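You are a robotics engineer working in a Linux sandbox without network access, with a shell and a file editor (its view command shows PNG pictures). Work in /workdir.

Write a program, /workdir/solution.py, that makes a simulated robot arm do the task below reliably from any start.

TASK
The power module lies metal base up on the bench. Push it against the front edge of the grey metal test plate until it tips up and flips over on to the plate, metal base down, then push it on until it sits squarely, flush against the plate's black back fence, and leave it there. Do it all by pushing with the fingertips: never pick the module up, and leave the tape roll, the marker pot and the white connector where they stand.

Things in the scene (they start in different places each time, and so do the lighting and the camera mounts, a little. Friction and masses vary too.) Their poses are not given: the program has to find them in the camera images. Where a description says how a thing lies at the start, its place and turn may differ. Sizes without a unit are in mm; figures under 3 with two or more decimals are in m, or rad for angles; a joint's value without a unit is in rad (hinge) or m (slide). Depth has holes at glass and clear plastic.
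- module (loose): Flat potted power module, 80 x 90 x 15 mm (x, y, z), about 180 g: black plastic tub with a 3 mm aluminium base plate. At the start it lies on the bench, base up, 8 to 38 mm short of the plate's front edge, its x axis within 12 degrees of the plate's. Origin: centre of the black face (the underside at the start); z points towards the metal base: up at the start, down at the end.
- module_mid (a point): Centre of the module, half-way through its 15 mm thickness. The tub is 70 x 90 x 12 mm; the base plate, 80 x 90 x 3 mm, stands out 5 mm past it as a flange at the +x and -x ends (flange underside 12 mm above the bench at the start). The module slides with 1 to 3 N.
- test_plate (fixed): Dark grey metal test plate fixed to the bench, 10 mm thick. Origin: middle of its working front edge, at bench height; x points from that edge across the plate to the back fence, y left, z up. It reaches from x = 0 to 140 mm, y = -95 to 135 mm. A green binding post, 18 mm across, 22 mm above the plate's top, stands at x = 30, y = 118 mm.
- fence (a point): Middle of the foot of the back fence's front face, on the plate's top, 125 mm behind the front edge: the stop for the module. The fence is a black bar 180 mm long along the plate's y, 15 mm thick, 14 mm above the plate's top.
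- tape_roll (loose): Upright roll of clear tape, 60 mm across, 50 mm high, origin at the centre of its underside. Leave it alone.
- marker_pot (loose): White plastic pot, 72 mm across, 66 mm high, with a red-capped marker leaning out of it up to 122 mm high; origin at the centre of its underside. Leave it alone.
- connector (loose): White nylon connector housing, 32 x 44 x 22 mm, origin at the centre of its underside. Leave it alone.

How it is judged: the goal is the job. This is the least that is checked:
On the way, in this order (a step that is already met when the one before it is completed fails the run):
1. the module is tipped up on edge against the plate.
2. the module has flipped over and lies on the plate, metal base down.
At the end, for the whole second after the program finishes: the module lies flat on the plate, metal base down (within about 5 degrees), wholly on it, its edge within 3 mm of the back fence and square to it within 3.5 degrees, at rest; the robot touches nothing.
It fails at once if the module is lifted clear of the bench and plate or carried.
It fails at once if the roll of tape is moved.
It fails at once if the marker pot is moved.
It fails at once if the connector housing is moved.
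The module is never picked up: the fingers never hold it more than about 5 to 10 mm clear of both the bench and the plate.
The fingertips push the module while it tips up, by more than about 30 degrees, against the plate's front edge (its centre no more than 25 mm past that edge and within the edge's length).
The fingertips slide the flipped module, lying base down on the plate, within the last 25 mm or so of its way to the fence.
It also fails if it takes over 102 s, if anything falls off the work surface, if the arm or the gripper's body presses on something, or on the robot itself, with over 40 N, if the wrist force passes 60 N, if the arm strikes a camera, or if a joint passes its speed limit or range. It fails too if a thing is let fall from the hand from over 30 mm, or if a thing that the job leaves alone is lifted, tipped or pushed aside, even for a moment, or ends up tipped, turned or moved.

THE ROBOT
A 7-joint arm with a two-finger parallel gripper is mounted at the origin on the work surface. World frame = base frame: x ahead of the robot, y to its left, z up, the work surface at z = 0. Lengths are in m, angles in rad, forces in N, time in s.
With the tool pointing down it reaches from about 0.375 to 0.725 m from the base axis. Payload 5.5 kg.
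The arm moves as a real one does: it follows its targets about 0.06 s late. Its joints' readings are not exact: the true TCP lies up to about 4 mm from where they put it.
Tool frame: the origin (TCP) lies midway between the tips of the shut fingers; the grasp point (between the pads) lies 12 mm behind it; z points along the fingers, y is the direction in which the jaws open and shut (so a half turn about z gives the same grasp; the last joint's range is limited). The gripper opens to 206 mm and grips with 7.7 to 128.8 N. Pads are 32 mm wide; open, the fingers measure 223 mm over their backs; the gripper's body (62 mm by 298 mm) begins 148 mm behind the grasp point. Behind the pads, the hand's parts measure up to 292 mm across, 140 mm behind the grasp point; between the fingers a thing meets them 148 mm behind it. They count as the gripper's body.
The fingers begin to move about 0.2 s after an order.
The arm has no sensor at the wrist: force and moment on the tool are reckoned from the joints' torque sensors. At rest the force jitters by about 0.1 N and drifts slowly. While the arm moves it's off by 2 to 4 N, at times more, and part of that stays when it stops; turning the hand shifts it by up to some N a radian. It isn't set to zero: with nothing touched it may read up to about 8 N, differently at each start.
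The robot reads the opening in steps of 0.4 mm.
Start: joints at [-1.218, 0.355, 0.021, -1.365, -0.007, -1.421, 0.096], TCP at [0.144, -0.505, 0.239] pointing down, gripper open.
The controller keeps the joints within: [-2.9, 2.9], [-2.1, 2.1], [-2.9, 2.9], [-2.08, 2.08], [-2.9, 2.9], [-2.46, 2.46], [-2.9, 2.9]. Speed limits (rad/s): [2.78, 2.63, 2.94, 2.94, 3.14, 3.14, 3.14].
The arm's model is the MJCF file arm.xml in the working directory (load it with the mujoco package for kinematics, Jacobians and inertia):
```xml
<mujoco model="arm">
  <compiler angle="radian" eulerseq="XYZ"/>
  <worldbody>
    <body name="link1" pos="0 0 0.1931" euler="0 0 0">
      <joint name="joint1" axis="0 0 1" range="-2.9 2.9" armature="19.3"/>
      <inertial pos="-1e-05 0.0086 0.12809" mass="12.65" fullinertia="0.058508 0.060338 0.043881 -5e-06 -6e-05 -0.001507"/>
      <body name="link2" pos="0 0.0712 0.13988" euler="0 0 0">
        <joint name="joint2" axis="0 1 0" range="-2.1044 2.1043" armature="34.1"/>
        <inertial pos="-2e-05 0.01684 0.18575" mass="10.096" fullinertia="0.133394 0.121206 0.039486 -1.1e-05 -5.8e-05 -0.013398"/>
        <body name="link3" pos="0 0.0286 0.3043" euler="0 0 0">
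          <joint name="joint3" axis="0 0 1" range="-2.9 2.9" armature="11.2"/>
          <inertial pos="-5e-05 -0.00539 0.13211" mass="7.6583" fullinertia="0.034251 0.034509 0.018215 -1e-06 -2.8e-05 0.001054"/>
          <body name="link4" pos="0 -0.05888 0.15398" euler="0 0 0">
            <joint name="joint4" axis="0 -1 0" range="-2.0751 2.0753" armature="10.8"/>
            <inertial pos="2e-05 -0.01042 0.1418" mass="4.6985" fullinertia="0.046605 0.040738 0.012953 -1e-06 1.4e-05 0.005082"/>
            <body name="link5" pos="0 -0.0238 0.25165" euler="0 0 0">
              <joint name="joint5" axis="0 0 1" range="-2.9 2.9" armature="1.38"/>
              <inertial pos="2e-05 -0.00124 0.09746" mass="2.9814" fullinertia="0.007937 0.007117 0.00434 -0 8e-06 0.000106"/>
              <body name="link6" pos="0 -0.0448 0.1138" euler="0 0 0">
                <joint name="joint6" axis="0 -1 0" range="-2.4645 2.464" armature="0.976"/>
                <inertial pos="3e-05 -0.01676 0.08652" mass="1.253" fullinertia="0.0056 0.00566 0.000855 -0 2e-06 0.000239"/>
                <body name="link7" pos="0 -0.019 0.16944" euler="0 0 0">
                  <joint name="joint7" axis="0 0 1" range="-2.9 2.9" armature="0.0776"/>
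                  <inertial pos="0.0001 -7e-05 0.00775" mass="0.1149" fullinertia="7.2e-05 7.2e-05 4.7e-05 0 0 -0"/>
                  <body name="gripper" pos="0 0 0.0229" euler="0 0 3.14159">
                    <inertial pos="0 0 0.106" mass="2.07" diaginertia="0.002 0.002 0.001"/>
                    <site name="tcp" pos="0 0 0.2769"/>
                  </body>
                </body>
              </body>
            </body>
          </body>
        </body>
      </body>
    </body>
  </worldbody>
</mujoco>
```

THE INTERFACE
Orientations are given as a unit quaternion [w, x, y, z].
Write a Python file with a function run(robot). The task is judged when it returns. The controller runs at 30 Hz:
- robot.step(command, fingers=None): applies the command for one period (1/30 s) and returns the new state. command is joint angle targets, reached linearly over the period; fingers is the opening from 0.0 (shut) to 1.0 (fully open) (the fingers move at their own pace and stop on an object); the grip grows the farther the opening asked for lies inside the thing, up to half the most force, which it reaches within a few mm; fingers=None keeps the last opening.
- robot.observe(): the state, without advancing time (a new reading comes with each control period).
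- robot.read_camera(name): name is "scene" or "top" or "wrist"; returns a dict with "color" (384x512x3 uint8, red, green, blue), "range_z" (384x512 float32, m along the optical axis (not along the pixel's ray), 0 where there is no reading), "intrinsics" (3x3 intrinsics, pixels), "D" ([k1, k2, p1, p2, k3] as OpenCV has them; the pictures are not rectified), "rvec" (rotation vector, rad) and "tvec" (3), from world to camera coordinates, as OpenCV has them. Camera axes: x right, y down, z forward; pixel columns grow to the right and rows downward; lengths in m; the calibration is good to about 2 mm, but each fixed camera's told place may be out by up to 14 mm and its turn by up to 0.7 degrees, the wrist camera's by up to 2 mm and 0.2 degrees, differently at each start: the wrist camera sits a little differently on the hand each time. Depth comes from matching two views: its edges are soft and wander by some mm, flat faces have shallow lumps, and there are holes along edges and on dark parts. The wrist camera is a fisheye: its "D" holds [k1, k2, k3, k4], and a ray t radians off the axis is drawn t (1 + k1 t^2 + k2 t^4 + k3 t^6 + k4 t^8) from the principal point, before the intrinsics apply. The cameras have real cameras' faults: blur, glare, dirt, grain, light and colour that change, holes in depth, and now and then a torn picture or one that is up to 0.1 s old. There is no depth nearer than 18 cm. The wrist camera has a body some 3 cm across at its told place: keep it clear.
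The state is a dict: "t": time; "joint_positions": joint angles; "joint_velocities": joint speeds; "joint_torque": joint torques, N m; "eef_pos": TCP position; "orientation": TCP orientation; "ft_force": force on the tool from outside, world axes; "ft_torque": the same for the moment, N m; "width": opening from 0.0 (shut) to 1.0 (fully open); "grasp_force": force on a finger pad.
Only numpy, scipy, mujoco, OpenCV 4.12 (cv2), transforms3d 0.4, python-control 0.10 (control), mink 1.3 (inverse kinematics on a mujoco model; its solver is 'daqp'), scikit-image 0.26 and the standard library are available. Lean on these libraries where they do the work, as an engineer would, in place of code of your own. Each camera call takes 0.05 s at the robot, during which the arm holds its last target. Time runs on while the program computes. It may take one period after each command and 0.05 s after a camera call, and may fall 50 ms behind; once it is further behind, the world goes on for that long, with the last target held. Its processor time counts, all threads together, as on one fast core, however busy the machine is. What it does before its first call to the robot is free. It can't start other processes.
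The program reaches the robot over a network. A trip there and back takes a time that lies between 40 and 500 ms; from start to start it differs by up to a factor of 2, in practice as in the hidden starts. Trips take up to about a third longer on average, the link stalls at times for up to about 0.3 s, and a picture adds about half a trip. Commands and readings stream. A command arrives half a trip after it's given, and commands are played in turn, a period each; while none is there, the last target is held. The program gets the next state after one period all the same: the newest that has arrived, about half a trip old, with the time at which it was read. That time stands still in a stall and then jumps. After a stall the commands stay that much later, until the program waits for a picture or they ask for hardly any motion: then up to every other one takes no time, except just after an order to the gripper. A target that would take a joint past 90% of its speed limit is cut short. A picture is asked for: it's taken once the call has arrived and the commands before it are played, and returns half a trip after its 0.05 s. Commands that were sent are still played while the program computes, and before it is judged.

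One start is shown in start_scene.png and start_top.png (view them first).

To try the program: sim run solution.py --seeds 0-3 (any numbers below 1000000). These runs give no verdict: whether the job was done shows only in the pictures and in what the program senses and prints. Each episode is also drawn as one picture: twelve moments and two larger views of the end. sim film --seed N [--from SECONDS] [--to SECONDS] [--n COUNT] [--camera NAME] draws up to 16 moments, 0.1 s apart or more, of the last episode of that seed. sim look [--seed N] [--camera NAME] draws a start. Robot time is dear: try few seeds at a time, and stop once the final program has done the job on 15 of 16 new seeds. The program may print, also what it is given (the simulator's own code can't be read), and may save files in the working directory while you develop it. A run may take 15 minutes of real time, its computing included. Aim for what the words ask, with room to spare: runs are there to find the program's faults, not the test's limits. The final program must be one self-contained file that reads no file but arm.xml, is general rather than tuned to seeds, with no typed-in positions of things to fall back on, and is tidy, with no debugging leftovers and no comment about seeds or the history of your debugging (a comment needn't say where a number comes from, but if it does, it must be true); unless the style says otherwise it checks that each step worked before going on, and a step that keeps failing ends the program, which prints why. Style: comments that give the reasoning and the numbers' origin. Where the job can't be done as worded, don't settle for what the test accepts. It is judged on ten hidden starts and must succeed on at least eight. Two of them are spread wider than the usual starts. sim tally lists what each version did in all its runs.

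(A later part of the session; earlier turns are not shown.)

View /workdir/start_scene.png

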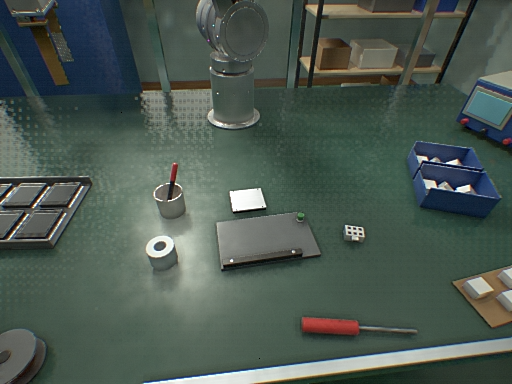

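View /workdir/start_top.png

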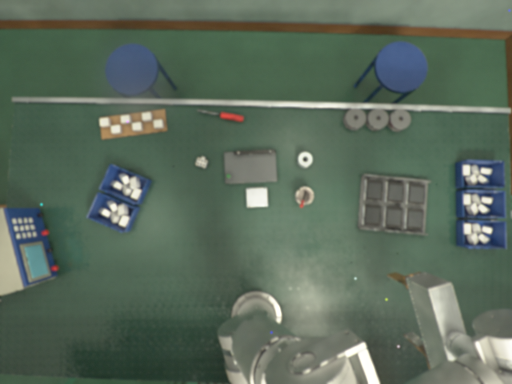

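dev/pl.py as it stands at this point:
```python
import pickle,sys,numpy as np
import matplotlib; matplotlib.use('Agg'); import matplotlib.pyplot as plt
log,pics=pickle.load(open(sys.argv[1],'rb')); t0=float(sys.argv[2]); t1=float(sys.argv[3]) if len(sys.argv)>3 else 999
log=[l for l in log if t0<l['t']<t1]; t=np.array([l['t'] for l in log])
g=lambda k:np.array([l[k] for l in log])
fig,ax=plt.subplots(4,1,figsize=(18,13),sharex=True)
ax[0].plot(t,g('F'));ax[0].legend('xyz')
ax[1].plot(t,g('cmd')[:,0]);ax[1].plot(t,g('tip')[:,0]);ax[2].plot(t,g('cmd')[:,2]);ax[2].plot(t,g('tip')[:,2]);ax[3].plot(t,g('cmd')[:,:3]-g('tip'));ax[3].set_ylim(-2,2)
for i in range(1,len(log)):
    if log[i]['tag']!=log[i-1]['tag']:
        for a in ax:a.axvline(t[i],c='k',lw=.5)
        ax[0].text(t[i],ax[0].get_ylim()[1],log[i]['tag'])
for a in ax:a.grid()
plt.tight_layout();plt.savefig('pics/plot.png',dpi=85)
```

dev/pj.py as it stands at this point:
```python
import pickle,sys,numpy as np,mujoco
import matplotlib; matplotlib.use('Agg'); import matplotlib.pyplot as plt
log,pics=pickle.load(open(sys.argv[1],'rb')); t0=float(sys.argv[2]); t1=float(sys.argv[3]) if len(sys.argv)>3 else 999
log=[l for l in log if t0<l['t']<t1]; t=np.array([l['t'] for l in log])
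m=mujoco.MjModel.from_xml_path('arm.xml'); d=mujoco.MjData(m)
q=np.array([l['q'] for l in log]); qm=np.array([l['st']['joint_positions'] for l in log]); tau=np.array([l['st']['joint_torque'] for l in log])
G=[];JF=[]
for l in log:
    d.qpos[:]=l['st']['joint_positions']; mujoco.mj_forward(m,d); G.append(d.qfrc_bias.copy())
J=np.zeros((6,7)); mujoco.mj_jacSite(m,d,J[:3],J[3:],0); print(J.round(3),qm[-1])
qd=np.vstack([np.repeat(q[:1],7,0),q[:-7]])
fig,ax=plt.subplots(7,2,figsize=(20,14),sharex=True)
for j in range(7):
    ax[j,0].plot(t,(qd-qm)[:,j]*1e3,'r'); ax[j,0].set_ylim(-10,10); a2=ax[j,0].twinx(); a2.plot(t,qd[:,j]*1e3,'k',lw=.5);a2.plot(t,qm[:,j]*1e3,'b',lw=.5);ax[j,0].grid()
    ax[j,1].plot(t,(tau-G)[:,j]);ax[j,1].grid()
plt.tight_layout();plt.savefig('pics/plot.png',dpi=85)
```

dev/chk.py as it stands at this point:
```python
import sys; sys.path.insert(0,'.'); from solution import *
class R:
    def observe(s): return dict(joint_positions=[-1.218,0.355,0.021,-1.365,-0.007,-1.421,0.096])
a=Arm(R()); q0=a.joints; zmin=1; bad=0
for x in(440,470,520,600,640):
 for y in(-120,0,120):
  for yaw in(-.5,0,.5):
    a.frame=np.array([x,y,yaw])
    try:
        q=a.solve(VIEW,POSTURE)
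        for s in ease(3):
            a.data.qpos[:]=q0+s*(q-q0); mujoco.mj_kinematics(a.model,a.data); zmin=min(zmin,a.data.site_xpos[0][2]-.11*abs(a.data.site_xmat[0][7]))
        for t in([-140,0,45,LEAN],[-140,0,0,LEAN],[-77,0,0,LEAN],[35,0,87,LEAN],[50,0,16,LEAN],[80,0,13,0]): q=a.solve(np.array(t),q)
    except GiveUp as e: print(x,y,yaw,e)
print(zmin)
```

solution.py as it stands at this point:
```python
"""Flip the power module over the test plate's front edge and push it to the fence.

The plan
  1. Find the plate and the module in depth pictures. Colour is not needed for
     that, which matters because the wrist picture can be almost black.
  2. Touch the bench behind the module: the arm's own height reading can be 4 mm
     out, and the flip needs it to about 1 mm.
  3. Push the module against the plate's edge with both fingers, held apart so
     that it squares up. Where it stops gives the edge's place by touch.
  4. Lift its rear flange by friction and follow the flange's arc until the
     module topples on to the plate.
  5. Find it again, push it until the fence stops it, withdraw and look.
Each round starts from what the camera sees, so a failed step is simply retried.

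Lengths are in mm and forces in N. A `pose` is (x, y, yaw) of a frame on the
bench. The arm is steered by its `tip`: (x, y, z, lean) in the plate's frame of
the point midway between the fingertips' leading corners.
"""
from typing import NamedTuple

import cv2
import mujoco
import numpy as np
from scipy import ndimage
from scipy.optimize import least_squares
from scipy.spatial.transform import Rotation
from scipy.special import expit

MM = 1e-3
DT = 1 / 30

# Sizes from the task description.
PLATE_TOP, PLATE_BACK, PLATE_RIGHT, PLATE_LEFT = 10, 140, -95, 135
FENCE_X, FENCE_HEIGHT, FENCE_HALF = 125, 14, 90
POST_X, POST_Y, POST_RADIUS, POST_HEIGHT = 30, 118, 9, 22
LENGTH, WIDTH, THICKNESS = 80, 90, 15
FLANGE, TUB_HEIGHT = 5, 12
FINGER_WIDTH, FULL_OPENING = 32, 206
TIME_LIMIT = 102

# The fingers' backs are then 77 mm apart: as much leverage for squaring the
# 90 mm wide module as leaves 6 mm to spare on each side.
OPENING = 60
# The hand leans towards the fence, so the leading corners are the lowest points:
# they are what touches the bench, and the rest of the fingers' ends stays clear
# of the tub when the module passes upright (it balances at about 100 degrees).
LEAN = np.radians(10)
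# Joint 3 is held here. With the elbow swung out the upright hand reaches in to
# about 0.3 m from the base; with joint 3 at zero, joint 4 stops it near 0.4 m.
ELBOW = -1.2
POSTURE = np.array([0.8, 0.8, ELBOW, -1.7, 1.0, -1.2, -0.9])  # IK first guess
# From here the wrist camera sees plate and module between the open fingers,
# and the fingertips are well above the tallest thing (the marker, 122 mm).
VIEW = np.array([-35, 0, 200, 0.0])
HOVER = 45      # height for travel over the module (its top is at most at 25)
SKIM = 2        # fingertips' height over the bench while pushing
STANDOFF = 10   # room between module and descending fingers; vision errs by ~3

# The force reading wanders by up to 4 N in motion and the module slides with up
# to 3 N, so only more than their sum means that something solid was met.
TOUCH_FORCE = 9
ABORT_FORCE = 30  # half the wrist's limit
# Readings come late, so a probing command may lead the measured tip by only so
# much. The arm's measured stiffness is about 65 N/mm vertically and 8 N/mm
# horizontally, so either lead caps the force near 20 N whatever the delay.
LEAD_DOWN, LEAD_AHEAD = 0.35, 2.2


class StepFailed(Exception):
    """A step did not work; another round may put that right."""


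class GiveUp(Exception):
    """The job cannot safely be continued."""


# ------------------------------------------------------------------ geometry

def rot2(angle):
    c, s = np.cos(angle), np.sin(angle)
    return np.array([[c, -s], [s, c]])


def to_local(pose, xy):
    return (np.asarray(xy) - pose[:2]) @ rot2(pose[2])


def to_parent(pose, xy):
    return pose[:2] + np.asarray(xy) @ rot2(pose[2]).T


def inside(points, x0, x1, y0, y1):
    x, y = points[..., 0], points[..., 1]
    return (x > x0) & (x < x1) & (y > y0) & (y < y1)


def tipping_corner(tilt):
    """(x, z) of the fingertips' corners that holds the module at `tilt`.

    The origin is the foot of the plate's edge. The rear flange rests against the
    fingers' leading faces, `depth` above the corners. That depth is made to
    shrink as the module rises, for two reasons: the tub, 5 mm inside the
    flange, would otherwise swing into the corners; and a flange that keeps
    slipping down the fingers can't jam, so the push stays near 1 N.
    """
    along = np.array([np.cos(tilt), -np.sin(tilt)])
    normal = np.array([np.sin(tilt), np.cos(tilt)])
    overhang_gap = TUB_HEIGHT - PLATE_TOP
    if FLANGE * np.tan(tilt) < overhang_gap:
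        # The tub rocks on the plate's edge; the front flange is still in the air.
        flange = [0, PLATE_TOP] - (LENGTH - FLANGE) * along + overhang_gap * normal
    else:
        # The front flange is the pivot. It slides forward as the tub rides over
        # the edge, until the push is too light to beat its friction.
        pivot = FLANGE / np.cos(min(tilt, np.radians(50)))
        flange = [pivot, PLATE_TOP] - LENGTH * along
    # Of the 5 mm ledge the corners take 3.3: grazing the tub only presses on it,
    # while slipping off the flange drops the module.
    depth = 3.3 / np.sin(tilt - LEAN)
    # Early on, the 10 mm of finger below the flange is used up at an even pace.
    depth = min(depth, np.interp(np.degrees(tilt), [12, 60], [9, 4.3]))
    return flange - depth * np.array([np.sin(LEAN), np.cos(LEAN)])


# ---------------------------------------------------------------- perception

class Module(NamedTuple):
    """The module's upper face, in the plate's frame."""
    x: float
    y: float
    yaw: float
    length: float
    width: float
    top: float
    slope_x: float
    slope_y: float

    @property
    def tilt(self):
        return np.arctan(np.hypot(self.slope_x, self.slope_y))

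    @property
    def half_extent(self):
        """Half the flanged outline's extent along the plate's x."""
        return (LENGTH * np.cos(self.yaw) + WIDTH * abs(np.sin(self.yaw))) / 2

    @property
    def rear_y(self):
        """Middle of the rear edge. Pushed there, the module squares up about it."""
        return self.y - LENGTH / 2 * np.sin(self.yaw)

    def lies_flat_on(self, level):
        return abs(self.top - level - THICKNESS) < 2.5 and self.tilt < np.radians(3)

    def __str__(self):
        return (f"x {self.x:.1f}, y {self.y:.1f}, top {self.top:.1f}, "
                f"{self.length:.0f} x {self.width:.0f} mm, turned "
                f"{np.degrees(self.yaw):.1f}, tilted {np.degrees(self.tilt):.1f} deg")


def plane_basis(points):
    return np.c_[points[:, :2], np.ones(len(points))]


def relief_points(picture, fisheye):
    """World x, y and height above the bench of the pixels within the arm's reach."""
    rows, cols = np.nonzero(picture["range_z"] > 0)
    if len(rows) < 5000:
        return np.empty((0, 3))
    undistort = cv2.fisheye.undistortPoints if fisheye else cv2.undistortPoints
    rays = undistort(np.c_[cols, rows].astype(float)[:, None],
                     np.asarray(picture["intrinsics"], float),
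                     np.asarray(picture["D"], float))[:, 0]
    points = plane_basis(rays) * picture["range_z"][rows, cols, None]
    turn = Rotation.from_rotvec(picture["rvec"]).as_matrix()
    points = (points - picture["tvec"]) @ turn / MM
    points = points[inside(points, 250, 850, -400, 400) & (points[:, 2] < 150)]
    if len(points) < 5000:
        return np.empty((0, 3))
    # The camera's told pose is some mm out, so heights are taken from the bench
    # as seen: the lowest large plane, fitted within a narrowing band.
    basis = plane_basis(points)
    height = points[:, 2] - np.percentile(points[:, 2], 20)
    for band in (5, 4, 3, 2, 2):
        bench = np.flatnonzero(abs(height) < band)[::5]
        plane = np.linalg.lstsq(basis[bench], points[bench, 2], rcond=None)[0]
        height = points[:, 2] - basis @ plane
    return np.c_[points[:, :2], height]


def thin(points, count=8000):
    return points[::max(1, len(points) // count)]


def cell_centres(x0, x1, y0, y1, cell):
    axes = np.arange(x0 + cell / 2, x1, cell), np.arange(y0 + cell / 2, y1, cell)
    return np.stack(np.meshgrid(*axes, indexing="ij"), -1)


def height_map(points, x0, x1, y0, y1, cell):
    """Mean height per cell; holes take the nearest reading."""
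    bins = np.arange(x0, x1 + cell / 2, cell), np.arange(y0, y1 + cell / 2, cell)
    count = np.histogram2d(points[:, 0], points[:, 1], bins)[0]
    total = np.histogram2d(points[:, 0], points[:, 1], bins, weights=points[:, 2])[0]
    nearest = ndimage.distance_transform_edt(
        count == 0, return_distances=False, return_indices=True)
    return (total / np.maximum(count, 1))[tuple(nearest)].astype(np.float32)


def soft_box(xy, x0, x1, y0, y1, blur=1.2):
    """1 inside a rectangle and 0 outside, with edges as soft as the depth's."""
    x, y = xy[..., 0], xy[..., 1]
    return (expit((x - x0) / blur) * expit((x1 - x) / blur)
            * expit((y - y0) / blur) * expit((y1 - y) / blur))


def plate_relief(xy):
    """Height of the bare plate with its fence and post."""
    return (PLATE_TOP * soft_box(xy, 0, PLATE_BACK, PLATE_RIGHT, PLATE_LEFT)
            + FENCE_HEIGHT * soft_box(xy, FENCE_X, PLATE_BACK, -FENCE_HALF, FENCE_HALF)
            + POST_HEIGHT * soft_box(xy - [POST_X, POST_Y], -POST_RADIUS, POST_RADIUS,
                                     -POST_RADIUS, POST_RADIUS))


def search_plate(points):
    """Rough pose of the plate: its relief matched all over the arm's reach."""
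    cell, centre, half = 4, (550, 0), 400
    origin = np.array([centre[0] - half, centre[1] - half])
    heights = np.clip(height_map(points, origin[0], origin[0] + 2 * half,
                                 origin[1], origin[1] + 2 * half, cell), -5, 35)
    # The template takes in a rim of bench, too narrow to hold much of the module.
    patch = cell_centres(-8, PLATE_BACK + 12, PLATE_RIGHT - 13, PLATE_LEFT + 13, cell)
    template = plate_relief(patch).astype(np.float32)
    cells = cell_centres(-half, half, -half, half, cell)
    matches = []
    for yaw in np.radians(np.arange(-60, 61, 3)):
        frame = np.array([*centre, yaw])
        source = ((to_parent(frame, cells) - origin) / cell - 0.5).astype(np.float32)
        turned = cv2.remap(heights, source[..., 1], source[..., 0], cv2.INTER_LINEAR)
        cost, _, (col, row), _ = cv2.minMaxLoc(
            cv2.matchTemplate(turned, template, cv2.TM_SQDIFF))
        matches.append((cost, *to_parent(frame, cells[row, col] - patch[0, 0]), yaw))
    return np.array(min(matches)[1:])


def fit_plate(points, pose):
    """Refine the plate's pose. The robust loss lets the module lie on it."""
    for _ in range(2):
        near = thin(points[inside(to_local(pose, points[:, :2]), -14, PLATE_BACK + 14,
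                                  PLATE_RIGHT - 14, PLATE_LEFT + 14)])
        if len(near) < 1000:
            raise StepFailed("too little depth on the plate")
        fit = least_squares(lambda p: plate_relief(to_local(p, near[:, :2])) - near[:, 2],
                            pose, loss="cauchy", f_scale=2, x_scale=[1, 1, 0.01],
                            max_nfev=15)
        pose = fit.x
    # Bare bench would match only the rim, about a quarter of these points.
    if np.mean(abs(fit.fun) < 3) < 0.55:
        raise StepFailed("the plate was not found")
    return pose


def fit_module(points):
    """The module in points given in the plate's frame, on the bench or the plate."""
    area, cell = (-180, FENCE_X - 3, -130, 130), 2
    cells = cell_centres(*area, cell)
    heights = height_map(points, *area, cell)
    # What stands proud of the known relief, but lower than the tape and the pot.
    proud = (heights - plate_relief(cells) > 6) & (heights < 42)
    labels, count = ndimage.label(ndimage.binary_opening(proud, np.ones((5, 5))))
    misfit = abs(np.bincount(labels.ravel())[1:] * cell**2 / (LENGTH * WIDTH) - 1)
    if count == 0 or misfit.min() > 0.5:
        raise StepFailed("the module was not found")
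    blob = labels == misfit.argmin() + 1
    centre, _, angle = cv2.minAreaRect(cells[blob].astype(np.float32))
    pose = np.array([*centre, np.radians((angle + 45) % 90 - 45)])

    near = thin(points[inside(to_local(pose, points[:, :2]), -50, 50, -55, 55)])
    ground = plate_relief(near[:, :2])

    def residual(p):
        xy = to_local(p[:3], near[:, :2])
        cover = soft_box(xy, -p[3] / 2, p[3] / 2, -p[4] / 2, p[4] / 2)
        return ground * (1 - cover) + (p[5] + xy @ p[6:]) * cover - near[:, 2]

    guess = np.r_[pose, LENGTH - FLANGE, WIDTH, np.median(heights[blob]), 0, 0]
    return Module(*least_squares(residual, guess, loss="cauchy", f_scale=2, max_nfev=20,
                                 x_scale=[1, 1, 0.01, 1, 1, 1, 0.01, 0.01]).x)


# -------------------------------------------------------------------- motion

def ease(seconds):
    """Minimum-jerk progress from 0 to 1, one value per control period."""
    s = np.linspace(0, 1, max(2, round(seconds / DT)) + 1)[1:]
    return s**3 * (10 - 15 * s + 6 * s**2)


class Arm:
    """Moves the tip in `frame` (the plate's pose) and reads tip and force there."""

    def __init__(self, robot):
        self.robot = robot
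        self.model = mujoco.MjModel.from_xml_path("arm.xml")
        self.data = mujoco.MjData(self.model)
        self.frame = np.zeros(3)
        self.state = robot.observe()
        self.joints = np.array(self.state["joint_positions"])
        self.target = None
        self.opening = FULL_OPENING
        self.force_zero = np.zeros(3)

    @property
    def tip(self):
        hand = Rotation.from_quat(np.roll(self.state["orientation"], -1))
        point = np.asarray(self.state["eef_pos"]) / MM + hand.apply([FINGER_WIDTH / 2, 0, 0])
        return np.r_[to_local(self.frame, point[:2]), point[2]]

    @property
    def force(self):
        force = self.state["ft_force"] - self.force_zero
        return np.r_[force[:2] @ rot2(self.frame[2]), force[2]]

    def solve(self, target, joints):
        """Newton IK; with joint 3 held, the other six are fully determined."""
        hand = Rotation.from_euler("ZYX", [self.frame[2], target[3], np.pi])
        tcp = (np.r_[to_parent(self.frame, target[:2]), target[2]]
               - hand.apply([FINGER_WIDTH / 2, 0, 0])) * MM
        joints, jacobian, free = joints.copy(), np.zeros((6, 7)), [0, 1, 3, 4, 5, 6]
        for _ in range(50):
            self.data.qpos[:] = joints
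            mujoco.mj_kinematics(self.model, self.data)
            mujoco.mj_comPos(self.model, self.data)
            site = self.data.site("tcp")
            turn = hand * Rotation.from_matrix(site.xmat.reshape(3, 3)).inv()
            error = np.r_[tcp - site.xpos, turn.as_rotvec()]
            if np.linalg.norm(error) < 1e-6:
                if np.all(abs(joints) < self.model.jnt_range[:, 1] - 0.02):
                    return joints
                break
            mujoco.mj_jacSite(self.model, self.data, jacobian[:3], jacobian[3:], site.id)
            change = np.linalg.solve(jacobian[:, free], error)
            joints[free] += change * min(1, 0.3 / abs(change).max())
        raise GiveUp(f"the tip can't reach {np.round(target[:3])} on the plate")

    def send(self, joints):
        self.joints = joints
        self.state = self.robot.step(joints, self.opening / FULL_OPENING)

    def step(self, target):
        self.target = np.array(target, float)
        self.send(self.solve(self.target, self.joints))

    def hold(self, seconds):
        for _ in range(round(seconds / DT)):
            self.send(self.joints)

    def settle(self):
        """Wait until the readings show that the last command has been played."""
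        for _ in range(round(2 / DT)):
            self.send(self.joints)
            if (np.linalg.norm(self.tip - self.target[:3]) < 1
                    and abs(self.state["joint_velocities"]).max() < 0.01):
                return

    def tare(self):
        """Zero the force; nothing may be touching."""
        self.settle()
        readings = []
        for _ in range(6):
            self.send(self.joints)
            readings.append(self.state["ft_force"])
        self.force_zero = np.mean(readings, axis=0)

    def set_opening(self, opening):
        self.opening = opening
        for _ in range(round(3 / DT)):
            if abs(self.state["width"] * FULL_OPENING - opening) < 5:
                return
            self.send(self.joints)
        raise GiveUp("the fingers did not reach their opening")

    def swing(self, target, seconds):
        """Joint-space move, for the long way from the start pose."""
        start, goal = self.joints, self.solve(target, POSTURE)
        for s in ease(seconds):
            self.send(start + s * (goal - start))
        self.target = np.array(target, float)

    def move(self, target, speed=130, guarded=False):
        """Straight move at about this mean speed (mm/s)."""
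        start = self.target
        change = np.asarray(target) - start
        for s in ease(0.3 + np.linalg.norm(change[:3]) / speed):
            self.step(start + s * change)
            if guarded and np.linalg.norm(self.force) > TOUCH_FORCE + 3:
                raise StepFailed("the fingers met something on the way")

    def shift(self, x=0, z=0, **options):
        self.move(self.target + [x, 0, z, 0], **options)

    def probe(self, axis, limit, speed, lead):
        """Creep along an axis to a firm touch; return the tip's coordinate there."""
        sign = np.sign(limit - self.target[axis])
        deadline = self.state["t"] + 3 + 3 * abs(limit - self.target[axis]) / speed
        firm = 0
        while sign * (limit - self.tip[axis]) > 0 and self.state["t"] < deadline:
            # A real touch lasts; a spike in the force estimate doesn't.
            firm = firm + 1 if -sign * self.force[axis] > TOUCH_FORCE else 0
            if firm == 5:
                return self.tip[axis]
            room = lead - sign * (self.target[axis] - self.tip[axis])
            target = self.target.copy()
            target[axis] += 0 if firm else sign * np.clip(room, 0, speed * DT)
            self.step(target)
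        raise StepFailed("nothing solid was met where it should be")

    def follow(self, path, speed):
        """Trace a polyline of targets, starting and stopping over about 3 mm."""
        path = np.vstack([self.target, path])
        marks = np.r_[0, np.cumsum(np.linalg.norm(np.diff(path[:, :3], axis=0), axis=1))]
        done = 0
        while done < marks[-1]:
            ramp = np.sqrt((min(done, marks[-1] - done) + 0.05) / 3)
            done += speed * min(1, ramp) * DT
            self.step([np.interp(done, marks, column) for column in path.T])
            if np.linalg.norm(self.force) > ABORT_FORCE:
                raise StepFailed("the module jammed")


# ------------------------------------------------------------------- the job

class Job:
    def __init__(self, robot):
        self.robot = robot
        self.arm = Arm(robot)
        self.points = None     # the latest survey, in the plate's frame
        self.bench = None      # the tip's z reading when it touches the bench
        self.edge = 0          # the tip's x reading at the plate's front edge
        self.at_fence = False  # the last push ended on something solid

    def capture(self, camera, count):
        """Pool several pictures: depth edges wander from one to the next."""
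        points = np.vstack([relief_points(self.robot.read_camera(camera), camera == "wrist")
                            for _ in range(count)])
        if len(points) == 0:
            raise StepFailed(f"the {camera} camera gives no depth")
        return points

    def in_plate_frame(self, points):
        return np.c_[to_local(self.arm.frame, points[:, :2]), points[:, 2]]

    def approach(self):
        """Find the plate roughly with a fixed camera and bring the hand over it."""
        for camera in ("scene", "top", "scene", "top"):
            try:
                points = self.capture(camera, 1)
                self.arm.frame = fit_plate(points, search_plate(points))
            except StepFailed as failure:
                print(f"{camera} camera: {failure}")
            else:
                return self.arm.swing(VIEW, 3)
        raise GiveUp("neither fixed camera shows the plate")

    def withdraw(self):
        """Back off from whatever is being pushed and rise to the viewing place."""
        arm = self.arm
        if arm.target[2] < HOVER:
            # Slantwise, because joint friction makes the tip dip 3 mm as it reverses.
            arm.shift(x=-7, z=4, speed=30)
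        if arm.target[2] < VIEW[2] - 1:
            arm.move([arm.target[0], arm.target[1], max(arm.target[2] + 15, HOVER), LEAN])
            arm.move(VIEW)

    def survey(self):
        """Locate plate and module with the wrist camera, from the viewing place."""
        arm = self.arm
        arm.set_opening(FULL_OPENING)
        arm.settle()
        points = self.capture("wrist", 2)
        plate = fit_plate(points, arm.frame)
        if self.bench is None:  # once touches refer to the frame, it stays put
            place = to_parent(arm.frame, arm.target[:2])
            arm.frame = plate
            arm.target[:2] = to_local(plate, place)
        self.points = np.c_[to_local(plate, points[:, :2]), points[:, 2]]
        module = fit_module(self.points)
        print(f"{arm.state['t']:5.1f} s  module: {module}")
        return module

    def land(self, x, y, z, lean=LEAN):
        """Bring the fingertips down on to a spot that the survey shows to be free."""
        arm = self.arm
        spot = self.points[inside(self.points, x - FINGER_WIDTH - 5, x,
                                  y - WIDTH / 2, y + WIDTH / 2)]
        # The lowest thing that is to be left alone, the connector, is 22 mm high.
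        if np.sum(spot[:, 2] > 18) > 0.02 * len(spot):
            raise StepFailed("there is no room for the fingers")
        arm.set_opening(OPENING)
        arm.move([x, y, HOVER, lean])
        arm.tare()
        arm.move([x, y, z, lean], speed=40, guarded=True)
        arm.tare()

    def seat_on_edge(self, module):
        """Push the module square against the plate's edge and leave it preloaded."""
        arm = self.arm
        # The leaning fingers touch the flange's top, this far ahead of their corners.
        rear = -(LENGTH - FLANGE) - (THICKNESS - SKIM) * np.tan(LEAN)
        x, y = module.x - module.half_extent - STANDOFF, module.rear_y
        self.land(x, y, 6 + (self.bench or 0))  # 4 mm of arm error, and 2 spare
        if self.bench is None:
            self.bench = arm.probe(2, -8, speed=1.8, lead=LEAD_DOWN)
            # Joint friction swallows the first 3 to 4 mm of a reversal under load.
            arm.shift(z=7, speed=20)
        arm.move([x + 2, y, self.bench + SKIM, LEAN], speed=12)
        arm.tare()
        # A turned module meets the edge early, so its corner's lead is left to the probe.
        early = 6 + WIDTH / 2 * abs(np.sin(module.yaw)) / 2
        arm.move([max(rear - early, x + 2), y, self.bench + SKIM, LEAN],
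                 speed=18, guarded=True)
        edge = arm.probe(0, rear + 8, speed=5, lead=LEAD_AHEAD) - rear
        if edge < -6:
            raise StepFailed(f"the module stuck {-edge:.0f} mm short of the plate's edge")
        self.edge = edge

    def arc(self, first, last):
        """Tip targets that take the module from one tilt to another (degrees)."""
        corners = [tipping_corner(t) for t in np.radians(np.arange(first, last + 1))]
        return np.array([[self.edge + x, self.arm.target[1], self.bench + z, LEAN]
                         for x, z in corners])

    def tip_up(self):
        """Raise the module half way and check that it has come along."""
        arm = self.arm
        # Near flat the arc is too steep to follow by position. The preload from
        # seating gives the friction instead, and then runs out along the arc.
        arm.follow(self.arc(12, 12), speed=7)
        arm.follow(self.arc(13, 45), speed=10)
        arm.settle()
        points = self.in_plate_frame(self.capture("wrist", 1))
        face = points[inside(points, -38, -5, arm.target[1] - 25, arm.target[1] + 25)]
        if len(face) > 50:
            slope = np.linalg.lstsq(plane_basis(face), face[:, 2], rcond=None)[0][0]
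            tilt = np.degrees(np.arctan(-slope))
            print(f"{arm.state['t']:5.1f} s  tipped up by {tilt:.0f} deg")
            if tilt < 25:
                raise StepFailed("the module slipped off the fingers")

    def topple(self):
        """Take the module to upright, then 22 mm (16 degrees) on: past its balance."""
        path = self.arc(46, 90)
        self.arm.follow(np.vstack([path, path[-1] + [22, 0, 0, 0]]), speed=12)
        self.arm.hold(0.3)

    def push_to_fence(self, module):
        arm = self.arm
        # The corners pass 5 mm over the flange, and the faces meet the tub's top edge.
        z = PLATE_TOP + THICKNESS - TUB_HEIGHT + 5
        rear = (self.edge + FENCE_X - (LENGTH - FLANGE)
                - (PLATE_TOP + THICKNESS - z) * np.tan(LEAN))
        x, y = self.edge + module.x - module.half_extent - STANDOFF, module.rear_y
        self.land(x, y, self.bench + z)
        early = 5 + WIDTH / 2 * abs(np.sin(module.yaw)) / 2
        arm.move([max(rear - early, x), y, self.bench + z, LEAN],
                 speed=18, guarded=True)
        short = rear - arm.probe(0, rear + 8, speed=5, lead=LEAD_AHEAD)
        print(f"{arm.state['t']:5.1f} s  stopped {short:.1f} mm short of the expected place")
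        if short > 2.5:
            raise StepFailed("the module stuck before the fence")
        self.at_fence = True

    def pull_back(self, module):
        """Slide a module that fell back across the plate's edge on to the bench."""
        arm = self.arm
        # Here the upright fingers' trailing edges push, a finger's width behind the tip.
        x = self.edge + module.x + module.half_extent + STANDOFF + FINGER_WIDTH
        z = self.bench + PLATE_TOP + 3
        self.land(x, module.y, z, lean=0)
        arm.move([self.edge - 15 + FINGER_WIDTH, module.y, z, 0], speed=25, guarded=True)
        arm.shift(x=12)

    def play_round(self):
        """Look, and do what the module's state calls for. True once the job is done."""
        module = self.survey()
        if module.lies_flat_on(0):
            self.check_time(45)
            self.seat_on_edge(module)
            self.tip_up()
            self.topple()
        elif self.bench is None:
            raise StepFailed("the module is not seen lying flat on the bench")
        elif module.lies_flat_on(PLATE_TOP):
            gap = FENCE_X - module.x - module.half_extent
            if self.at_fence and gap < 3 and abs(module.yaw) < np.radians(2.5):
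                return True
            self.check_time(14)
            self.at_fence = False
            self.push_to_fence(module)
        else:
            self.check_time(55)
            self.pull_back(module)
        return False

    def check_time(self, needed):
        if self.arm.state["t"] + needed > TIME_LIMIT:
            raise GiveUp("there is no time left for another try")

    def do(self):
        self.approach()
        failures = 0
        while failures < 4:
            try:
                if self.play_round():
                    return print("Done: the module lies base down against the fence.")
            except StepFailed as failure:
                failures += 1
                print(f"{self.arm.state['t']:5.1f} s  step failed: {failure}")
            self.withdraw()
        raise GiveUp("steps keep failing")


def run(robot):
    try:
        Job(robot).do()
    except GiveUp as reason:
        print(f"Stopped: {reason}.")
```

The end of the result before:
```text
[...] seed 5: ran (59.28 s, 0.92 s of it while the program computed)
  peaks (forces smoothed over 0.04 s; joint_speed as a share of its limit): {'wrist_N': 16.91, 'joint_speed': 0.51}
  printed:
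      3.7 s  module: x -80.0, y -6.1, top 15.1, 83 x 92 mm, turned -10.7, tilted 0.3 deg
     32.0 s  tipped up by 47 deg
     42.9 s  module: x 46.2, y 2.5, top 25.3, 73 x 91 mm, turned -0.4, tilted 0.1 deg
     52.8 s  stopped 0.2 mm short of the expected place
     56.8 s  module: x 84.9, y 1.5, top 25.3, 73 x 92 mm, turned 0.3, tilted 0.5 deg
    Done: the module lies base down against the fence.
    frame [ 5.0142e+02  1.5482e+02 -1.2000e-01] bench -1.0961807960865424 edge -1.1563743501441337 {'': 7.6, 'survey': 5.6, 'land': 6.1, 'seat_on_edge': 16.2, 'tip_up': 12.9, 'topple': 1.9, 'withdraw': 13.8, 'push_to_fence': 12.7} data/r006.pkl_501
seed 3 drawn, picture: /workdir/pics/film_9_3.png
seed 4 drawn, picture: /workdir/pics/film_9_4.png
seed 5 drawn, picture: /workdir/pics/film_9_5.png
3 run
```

```bash
cd /workdir; python dev/pl.py data/r008.pkl_569 7 62; cp pics/plot.png pics/plot0.png; python dev/pj.py data/r008.pkl_569 9 40
```

View /workdir/pics/plot0.png

View /workdir/pics/plot.png

```text
[[-0.011 -0.114 -0.015  0.46   0.207  0.42   0.   ]
 [ 0.517 -0.076  0.445  0.081  0.421 -0.209  0.   ]
 [ 0.    -0.437 -0.295  0.246 -0.064 -0.002  0.   ]
 [ 0.    -0.554  0.653 -0.281  0.895 -0.445 -0.004]
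 [ 0.     0.833  0.434 -0.622 -0.445 -0.895  0.001]
 [ 1.     0.     0.621  0.731 -0.035  0.001 -1.   ]] [ 0.58660728  0.90139775 -1.19971152 -1.1920169   0.81924854 -1.54034871
 -0.24728929]
```

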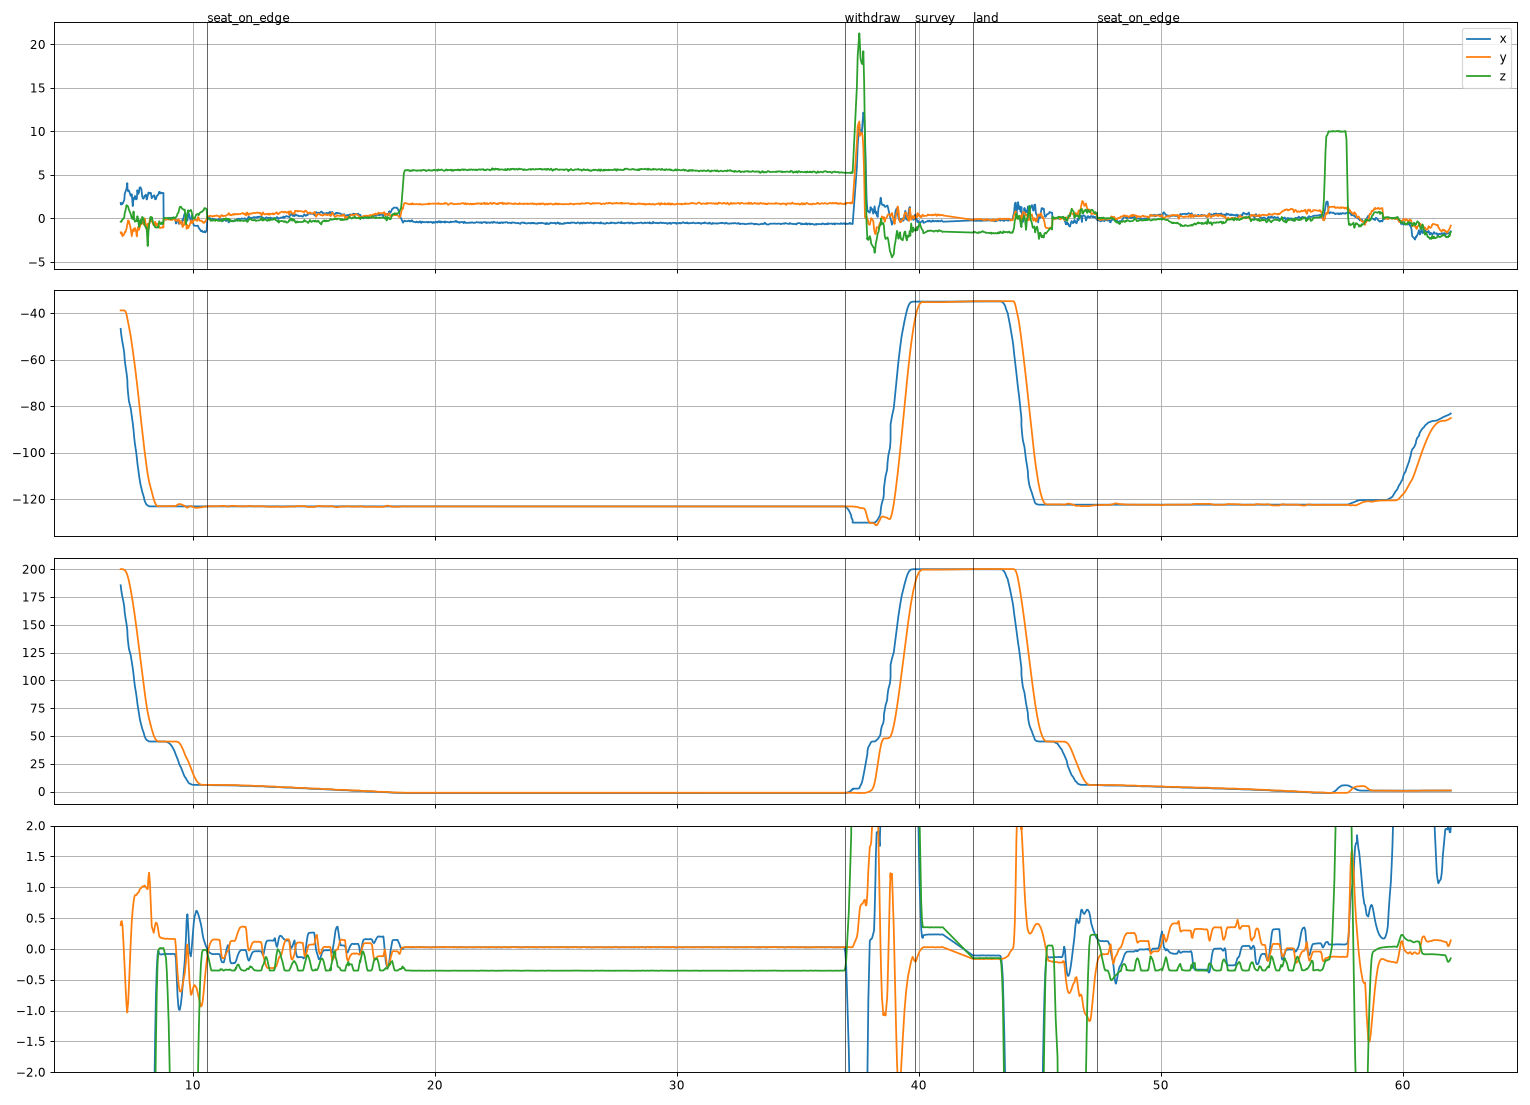

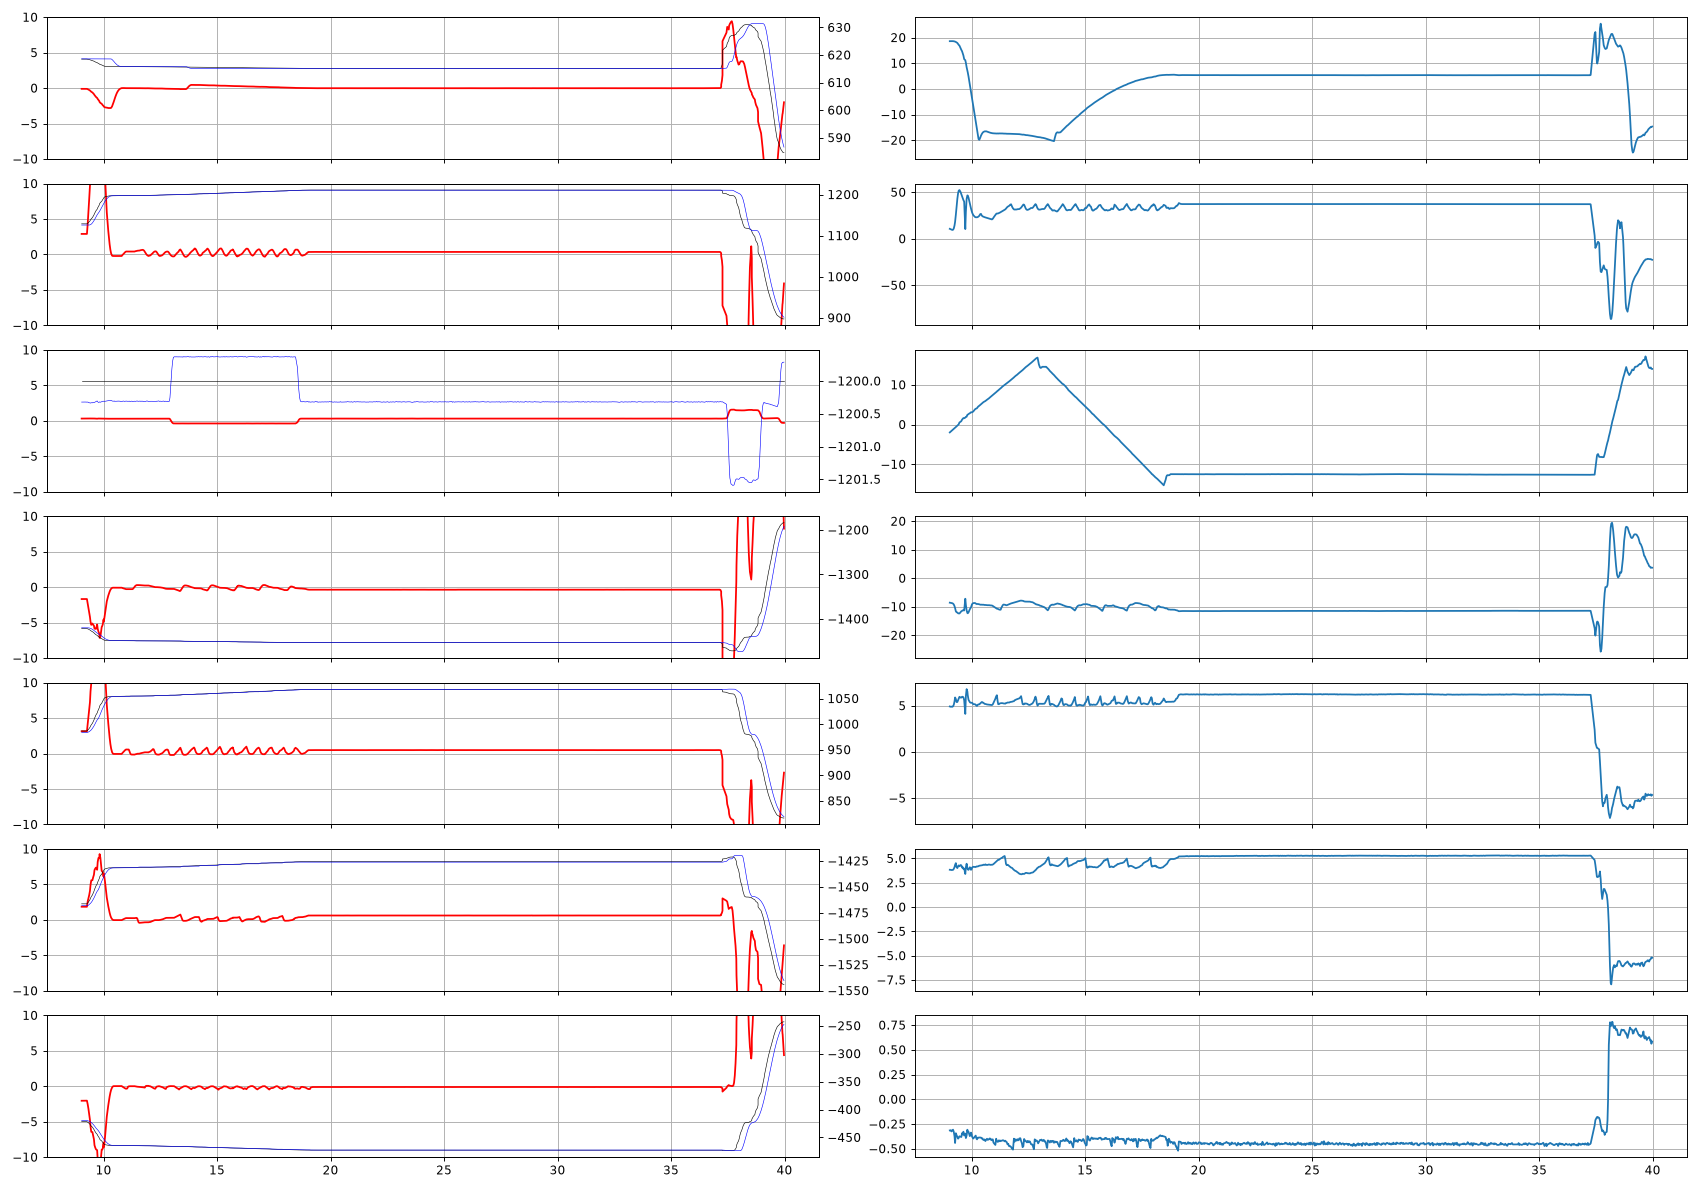

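```bash
cd /workdir; python - <<'E'
s=open('solution.py').read()
def rep(a,b):
    global s
    assert s.count(a)==1,a
    s=s.replace(a,b)
rep('''# much. The arm's measured stiffness is about 65 N/mm vertically and 8 N/mm
# horizontally, so either lead caps the force near 20 N whatever the delay.
LEAD_DOWN, LEAD_AHEAD = 0.35, 2.2''','''# much. The arm's measured stiffness is up to 65 N/mm vertically and about 8 N/mm
# horizontally, so these leads are worth under 30 and 20 N whatever the delay.
LEAD_DOWN, LEAD_AHEAD = 0.45, 2.2''')
rep('''        firm = 0
        while''','''        firm, read_at = 0, self.state["t"]
        while''')
rep('''            room = lead - sign * (self.target[axis] - self.tip[axis])
            target = self.target.copy()
            target[axis] += 0 if firm else sign * np.clip(room, 0, speed * DT)
''','''            room = lead - sign * (self.target[axis] - self.tip[axis])
            # Joint friction can use up the whole lead before the touch is firm,
            # so crawl on at half a lead a second, unless the link has stalled.
            crawl = lead / 2 * DT if self.state["t"] > read_at else 0
            read_at = self.state["t"]
            target = self.target.copy()
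            if not firm:
                target[axis] += sign * np.clip(room, crawl, speed * DT)
''')
rep("self.land(x, y, 6 + (self.bench or 0))  # 4 mm of arm error, and 2 spare","self.land(x, y, 5 + (self.bench or 0))  # clear of the arm's 4 mm of error")
rep("arm.probe(2, -8,","arm.probe(2, -6,")
rep("vision errs by ~3","vision errs by about 2")
rep('''    def lies_flat_on(self, level):''','''    @property
    def base_down(self):
        """The tub's face is 70 mm long, the base 80; depth adds about 2 to either."""
        return self.length < LENGTH - FLANGE + 2

    def lies_flat_on(self, level):''')
rep('''    return Module(*least_squares(residual, guess, loss="cauchy", f_scale=2, max_nfev=20,
                                 x_scale=[1, 1, 0.01, 1, 1, 1, 0.01, 0.01]).x)
''','''    module = Module(*least_squares(residual, guess, loss="cauchy", f_scale=2, max_nfev=20,
                                   x_scale=[1, 1, 0.01, 1, 1, 1, 0.01, 0.01]).x)
    if not (62 < module.length < 92 and 80 < module.width < 102):
        raise StepFailed(f"what was found is not the module's size: {module}")
    return module
''')
rep("arm.shift(x=-7, z=4, speed=30)\n        if arm.target[2] < VIEW[2] - 1:\n","arm.shift(x=-7, z=5, speed=30)\n        self.check_time(6)\n        if arm.target[2] < VIEW[2] - 1:\n")
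rep('''        module = self.survey()
        if module.lies_flat_on(0):
            self.check_time(45)''','''        module = self.survey()
        if not PLATE_RIGHT + WIDTH / 2 < module.y < POST_Y - POST_RADIUS - WIDTH / 2:
            raise StepFailed("the module is too far to one side to fit on the plate")
        if module.lies_flat_on(0):
            self.check_time(40)''')
rep("elif module.lies_flat_on(PLATE_TOP):","elif module.lies_flat_on(PLATE_TOP) and module.base_down:")
rep("self.check_time(14)","self.check_time(12)")
rep("self.check_time(55)","self.check_time(50)")
rep('''        if self.arm.state["t"] + needed > TIME_LIMIT:
            raise GiveUp("there is no time left for another try")''','''        """Stop while the fingers are clear, unless `needed` seconds are left."""
        if self.arm.state["t"] + needed > TIME_LIMIT:
            raise GiveUp("there is no time left for the next step")''')
open('solution.py','w').write(s)
E
cat > dev/t2.py <<'E'
import sys,glob,pickle; sys.path.insert(0,'.'); from solution import *
np.set_printoptions(precision=2,suppress=True,linewidth=150)
rng=np.random.default_rng(0)
for f in sorted(glob.glob('data/r*')):
    log,pics=pickle.load(open(f,'rb')); W=[p for t,n,p in pics if n=='wrist' and t=='survey']
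    S=relief_points(pics[0][2],False); ps=fit_plate(S,search_plate(S))
    P=np.vstack([relief_points(p,True) for p in W[:2]]); p0=fit_plate(P,ps); out=[]
    for r in (12,18,25):
        ok=0
        for a in np.arange(8)*np.pi/4:
            try: ok+=np.linalg.norm(fit_plate(P,p0+[r*np.cos(a),r*np.sin(a),rng.choice([-.04,.04])])-p0)<.7
            except StepFailed: pass
        out.append(int(ok))
    print(f,'scene err',ps-p0,'search err',search_plate(P)-p0,out)
    F=np.array([l['F'] for l in log if l['tag']=='tip_up']); z=np.array([l['tip'][2] for l in log if l['tag']=='tip_up']); print('   preload gone at z',z[np.linalg.norm(F,axis=1)>4.5].max().round())
E
python dev/t2.py; sed -i 's/for x in(440,470,520,600,640)/for x in(420,470,520,600,660)/; s/for y in(-120,0,120)/for y in(-260,-120,0,120,260)/' dev/chk.py; python dev/chk.py
```

```text
data/r003.pkl_534 scene err [-0.2   8.66  0.02] search err [-0.56 -2.    0.01] [8, 8, 8]
   preload gone at z 39.0
data/r004.pkl_498 scene err [10.86 -2.2   0.01] search err [ 0.8   0.07 -0.01] [8, 8, 8]
   preload gone at z 21.0
data/r005.pkl_592 scene err [-4.05 -2.46  0.  ] search err [ 3.15  2.01 -0.01] [8, 8, 8]
   preload gone at z 22.0
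data/r006.pkl_501 scene err [-0.55 -1.62  0.01] search err [ 0.4  -0.94  0.01] [8, 8, 8]
   preload gone at z 27.0
data/r007.pkl_528 scene err [2.01 2.88 0.02] search err [ 0.92 -2.15  0.02] [8, 8, 8]
   preload gone at z 36.0
data/r008.pkl_569 scene err [-4.03 -0.14  0.02] search err [ 0.86 -0.24  0.01] [8, 8, 8]
   preload gone at z 22.0
0.16048905938284616
```

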